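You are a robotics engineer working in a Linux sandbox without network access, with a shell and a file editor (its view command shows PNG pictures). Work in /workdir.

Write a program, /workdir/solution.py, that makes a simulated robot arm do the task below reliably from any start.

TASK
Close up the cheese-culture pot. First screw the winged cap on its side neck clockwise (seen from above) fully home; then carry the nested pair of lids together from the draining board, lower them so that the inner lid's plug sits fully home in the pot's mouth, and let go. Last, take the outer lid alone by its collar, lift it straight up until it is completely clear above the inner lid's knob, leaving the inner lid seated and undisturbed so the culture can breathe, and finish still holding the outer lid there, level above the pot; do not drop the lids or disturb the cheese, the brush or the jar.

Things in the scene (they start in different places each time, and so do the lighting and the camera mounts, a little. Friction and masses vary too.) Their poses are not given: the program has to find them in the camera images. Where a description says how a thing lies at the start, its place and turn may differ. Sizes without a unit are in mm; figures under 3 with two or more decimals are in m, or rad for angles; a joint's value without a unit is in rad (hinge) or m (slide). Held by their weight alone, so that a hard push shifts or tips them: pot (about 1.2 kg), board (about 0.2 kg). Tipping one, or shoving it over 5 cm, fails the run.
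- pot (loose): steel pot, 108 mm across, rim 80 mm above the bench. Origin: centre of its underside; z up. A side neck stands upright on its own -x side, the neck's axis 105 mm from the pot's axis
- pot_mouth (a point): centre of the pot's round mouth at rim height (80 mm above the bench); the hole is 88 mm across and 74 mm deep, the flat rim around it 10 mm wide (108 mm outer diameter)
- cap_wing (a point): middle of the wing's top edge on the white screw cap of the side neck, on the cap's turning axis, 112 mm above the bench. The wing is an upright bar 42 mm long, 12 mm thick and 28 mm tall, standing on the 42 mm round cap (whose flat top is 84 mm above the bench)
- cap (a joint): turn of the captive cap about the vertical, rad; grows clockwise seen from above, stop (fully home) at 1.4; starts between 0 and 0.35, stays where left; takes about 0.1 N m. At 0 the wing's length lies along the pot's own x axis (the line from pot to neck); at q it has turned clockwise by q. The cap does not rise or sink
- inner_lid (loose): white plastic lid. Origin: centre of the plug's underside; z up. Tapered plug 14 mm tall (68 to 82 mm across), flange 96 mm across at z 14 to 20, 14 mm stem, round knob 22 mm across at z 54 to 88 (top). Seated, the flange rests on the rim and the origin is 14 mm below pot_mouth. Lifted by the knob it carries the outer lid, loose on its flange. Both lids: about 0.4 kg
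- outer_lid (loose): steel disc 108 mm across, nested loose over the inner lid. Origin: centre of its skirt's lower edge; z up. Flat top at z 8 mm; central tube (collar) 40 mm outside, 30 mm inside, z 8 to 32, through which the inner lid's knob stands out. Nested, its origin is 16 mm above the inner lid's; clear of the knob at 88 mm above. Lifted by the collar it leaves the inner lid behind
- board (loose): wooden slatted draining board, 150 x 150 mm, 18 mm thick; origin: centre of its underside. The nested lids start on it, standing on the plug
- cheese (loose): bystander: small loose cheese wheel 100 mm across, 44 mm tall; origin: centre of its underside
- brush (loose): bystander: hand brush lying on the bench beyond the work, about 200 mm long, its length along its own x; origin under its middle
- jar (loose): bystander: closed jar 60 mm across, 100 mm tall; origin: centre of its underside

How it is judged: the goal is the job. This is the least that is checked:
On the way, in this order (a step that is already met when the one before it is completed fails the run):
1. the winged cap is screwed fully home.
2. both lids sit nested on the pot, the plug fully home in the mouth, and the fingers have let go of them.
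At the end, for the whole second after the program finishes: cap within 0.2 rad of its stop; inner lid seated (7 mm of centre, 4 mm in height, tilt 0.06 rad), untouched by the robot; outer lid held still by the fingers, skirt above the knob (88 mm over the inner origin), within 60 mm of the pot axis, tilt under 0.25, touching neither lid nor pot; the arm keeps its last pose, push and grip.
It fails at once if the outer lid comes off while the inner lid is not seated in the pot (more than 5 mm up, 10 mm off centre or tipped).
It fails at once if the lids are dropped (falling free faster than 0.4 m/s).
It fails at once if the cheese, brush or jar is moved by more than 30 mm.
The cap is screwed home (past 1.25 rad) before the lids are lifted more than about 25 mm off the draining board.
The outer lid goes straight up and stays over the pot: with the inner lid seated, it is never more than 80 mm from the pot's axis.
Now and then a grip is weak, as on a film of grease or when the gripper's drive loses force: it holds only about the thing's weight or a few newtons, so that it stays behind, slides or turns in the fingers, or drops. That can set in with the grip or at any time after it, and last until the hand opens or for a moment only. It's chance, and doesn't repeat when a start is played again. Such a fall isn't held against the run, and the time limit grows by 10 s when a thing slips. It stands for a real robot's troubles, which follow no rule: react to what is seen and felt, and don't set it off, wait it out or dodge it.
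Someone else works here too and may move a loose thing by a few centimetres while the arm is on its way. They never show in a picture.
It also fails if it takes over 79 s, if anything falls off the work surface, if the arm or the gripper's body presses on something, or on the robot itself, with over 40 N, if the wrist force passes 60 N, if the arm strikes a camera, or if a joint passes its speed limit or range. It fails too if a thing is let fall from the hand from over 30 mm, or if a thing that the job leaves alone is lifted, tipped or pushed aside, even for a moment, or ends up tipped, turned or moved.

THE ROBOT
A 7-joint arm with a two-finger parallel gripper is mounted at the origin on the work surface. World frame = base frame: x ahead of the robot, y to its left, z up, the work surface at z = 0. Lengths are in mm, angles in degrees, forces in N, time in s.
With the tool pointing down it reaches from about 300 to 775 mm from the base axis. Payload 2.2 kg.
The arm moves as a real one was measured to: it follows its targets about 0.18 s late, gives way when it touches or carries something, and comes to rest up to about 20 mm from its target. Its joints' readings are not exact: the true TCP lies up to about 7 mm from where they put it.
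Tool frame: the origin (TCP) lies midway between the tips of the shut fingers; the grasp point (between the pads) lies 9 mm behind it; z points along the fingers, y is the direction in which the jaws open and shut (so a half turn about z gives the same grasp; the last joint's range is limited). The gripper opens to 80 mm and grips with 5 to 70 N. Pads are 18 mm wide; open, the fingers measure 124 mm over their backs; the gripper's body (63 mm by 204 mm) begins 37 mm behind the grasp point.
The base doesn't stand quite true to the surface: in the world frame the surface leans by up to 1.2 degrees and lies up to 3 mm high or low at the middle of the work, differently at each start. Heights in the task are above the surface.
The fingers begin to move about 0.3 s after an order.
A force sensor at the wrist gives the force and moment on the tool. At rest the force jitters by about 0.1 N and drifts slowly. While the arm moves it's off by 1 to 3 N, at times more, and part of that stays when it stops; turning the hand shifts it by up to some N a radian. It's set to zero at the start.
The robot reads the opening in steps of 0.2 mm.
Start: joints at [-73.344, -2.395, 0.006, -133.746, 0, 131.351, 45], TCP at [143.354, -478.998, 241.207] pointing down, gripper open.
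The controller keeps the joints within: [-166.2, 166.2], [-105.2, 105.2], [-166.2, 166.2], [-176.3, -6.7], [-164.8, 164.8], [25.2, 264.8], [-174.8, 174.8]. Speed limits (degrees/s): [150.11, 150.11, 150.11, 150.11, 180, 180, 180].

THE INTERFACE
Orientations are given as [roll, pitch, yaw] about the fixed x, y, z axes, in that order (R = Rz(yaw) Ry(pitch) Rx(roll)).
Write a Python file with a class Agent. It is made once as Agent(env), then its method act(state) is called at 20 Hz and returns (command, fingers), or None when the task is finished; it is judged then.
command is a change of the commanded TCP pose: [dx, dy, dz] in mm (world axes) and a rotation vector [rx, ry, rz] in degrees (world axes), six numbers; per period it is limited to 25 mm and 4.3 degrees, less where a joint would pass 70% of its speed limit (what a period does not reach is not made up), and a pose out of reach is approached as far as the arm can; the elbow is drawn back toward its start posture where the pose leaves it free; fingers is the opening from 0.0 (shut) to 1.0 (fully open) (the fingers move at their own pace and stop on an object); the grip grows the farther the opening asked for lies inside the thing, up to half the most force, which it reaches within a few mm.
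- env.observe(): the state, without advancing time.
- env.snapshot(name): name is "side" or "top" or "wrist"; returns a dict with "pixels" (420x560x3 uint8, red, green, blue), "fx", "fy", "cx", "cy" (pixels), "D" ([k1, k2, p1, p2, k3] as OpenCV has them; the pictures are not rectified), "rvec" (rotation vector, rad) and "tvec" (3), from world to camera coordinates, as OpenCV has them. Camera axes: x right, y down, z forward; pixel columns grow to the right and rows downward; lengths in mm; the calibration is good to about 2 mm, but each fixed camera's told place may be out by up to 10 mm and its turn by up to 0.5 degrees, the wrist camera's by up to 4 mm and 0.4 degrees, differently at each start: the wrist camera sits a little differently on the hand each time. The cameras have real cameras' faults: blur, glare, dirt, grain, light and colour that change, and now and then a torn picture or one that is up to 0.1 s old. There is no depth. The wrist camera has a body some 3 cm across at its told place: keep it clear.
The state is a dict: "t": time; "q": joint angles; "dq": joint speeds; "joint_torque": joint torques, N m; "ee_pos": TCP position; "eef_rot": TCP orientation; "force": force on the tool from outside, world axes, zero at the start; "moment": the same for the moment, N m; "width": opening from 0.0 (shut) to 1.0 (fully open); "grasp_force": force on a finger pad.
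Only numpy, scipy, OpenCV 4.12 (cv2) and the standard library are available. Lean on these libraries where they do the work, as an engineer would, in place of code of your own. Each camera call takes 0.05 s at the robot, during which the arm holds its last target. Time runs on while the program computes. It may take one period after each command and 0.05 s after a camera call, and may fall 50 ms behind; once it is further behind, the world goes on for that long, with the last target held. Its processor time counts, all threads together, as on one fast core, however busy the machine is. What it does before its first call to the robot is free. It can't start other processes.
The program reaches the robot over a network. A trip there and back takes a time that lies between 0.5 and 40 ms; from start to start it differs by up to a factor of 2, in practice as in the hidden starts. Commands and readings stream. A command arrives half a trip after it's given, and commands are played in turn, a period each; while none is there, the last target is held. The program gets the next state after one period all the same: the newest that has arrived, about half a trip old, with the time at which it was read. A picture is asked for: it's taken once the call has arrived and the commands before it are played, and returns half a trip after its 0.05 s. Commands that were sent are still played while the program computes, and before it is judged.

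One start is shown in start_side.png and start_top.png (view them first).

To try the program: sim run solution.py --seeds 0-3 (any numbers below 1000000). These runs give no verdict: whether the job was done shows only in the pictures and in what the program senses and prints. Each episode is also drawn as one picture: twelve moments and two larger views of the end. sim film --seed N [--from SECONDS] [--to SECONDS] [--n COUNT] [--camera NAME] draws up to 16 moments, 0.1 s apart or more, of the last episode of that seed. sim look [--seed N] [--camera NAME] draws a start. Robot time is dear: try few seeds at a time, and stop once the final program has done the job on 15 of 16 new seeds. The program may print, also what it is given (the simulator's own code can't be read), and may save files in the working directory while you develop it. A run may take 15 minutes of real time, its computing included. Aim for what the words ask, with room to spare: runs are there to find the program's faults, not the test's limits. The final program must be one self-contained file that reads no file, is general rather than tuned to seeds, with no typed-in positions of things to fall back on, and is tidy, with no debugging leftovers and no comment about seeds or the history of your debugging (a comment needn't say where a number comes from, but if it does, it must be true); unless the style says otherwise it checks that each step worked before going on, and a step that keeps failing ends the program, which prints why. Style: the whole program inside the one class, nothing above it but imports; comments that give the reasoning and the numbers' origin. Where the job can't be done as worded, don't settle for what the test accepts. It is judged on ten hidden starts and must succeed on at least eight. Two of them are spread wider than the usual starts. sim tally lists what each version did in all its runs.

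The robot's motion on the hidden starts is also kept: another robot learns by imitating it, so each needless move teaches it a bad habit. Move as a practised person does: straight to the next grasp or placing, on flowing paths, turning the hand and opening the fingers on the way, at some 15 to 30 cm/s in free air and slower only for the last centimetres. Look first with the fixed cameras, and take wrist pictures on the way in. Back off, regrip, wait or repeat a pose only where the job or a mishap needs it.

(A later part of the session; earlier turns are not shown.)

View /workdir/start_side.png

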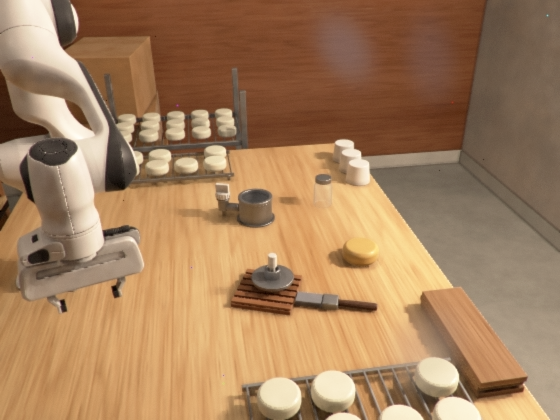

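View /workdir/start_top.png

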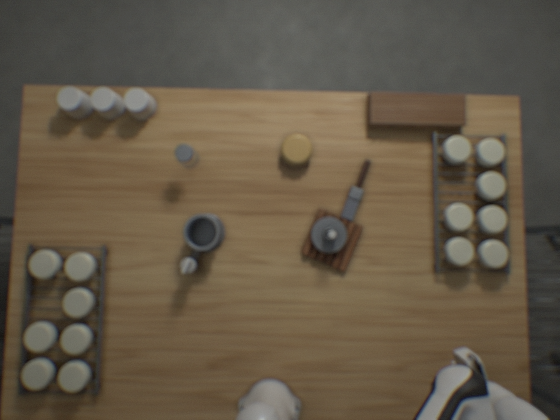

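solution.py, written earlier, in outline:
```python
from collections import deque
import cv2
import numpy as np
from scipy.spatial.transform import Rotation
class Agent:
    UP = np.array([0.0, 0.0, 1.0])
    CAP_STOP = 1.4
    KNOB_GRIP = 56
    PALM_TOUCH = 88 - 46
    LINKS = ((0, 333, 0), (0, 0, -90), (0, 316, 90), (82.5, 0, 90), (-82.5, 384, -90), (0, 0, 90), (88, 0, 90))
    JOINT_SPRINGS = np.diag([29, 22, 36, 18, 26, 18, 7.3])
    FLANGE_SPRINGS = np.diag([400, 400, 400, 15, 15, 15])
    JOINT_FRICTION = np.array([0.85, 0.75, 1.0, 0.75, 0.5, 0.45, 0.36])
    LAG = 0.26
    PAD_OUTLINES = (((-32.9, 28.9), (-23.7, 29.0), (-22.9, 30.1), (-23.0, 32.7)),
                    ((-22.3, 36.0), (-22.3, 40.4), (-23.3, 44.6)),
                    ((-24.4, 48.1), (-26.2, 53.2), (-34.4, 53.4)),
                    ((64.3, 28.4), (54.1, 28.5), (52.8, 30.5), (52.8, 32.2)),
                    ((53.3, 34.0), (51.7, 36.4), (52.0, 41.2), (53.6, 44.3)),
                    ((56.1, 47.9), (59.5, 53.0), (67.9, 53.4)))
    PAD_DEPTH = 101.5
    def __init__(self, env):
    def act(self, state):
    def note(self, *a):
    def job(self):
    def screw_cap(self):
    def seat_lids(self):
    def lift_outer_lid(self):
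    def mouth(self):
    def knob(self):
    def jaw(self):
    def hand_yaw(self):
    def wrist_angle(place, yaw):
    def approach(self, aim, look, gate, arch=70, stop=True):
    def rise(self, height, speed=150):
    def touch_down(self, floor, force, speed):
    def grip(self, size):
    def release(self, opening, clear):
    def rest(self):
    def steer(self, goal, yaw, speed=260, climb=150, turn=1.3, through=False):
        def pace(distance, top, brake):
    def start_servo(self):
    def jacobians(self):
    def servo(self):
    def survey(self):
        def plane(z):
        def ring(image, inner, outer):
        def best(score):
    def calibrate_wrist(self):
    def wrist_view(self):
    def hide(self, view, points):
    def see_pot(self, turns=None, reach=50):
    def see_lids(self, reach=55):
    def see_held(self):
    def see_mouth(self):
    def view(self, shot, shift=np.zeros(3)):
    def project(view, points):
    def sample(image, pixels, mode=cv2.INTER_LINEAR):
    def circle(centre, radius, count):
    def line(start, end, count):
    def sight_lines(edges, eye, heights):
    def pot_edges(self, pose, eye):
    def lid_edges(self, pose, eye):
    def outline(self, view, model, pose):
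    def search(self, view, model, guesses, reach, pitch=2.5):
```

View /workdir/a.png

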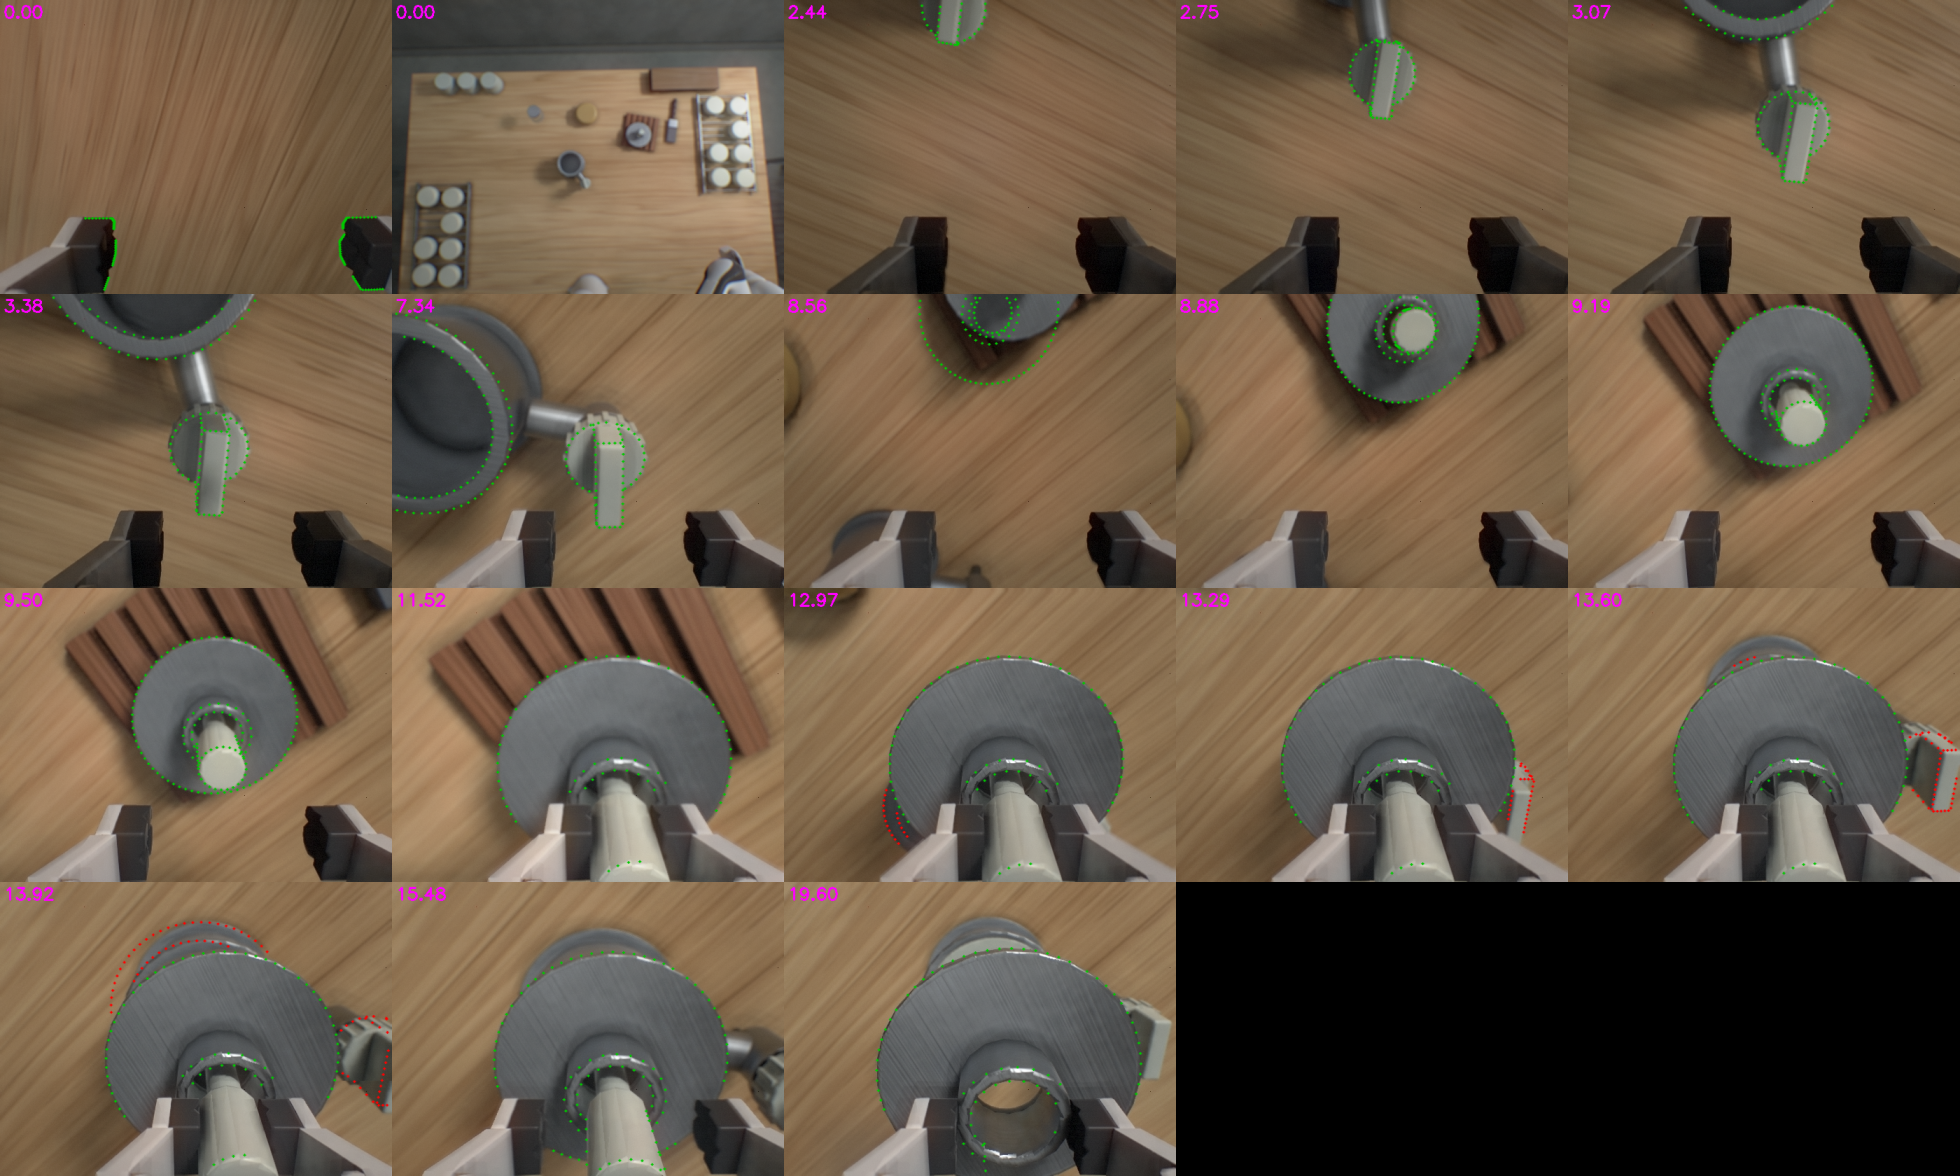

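View /workdir/pics/film_21_1.png

```bash
cd /workdir; cat > ft.py <<'E'
import pickle,numpy as np,cv2
from solution import Agent
A=Agent(None);np.set_printoptions(precision=2,suppress=True)
log,pics,c=pickle.load(open('d/p1_1.pkl','rb'));_,pr,_=pickle.load(open('d/r1.pkl','rb'));ims=[]
for s in [pics[-9][1],pics[-8][1],pics[-10][1],pr[6]['shot']]:
    v=A.view(s,pr[3]['shift']);g=np.array([458,4.5,3,.62,.3 if s is not pr[6]['shot'] else 1.38]);p=A.refine(v,A.pot_edges,g,g,np.array([10,10,5,.08,.2]))[0];A.pot=p;print(p)
    im=cv2.resize(s['pixels'][...,::-1],None,fx=1.6,fy=1.6);im=np.clip(im*1.5,0,255).astype(np.uint8)
    for r,z,col in((54,80,(0,255,0)),(58,4,(0,0,255)),(62,4,(255,0,0)),(44,6,(0,255,255))):
        for x in A.project(v,A.circle(A.mouth()+[0,0,z-80],r,50)[:,0]): cv2.circle(im,tuple((x*1.6+.3).round().astype(int).tolist()),1,col,-1)
    ims.append(im)
cv2.imwrite('a.png',np.vstack([np.hstack(ims[:2]),np.hstack(ims[2:])]))
E
python3 ft.py
```

View /workdir/a.png

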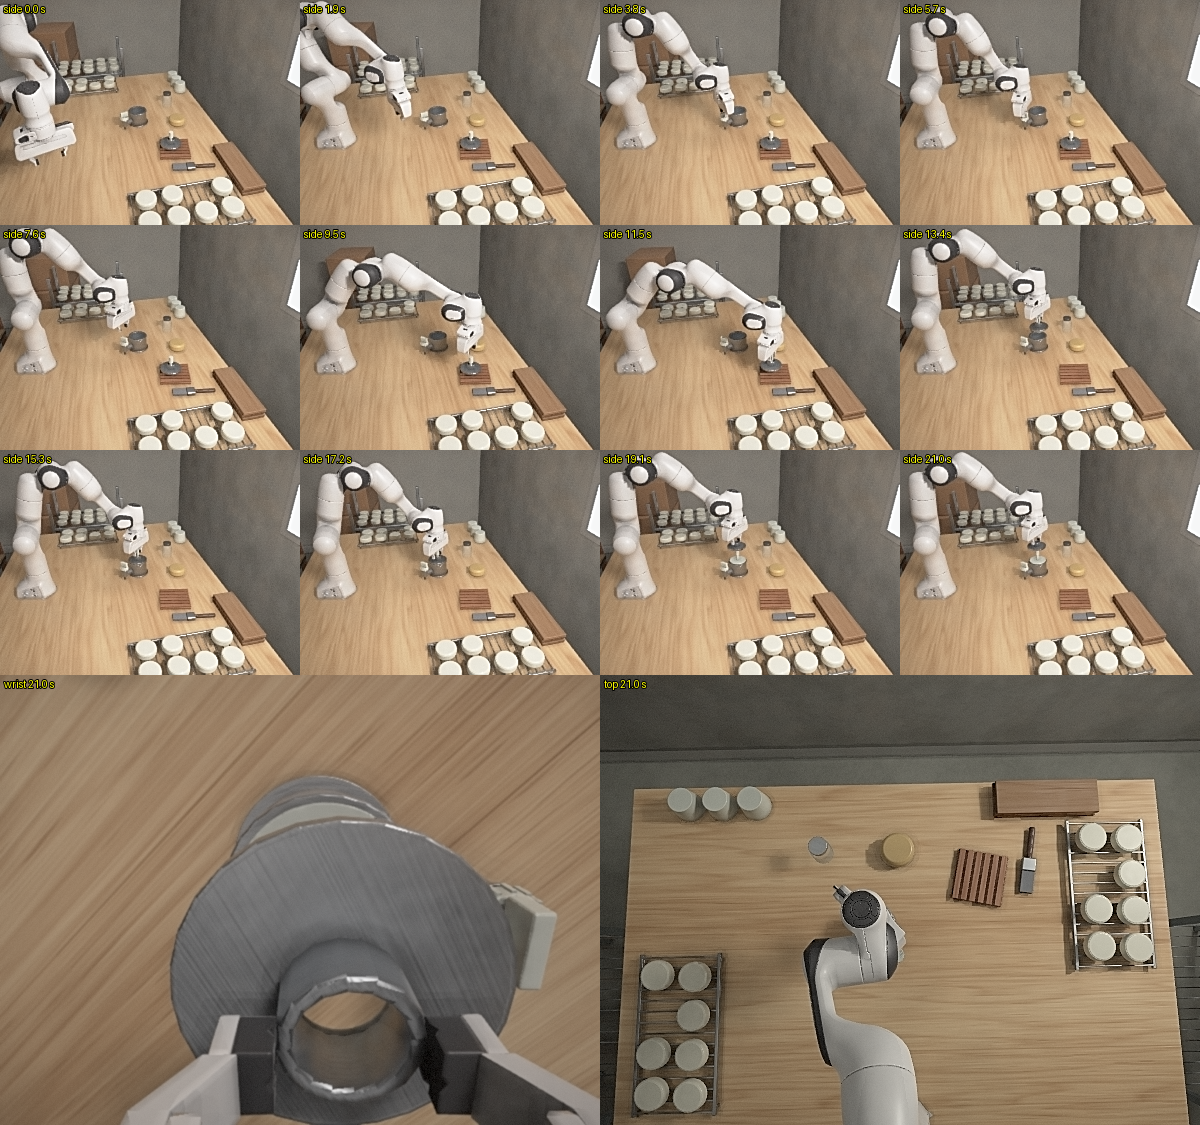

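```text
[458.17   3.86   2.84   0.63   0.32]
[458.4    4.03   3.75   0.63   0.35]
[457.81   4.73   3.26   0.63   0.38]
[457.81   4.86   2.87   0.62   1.36]
```

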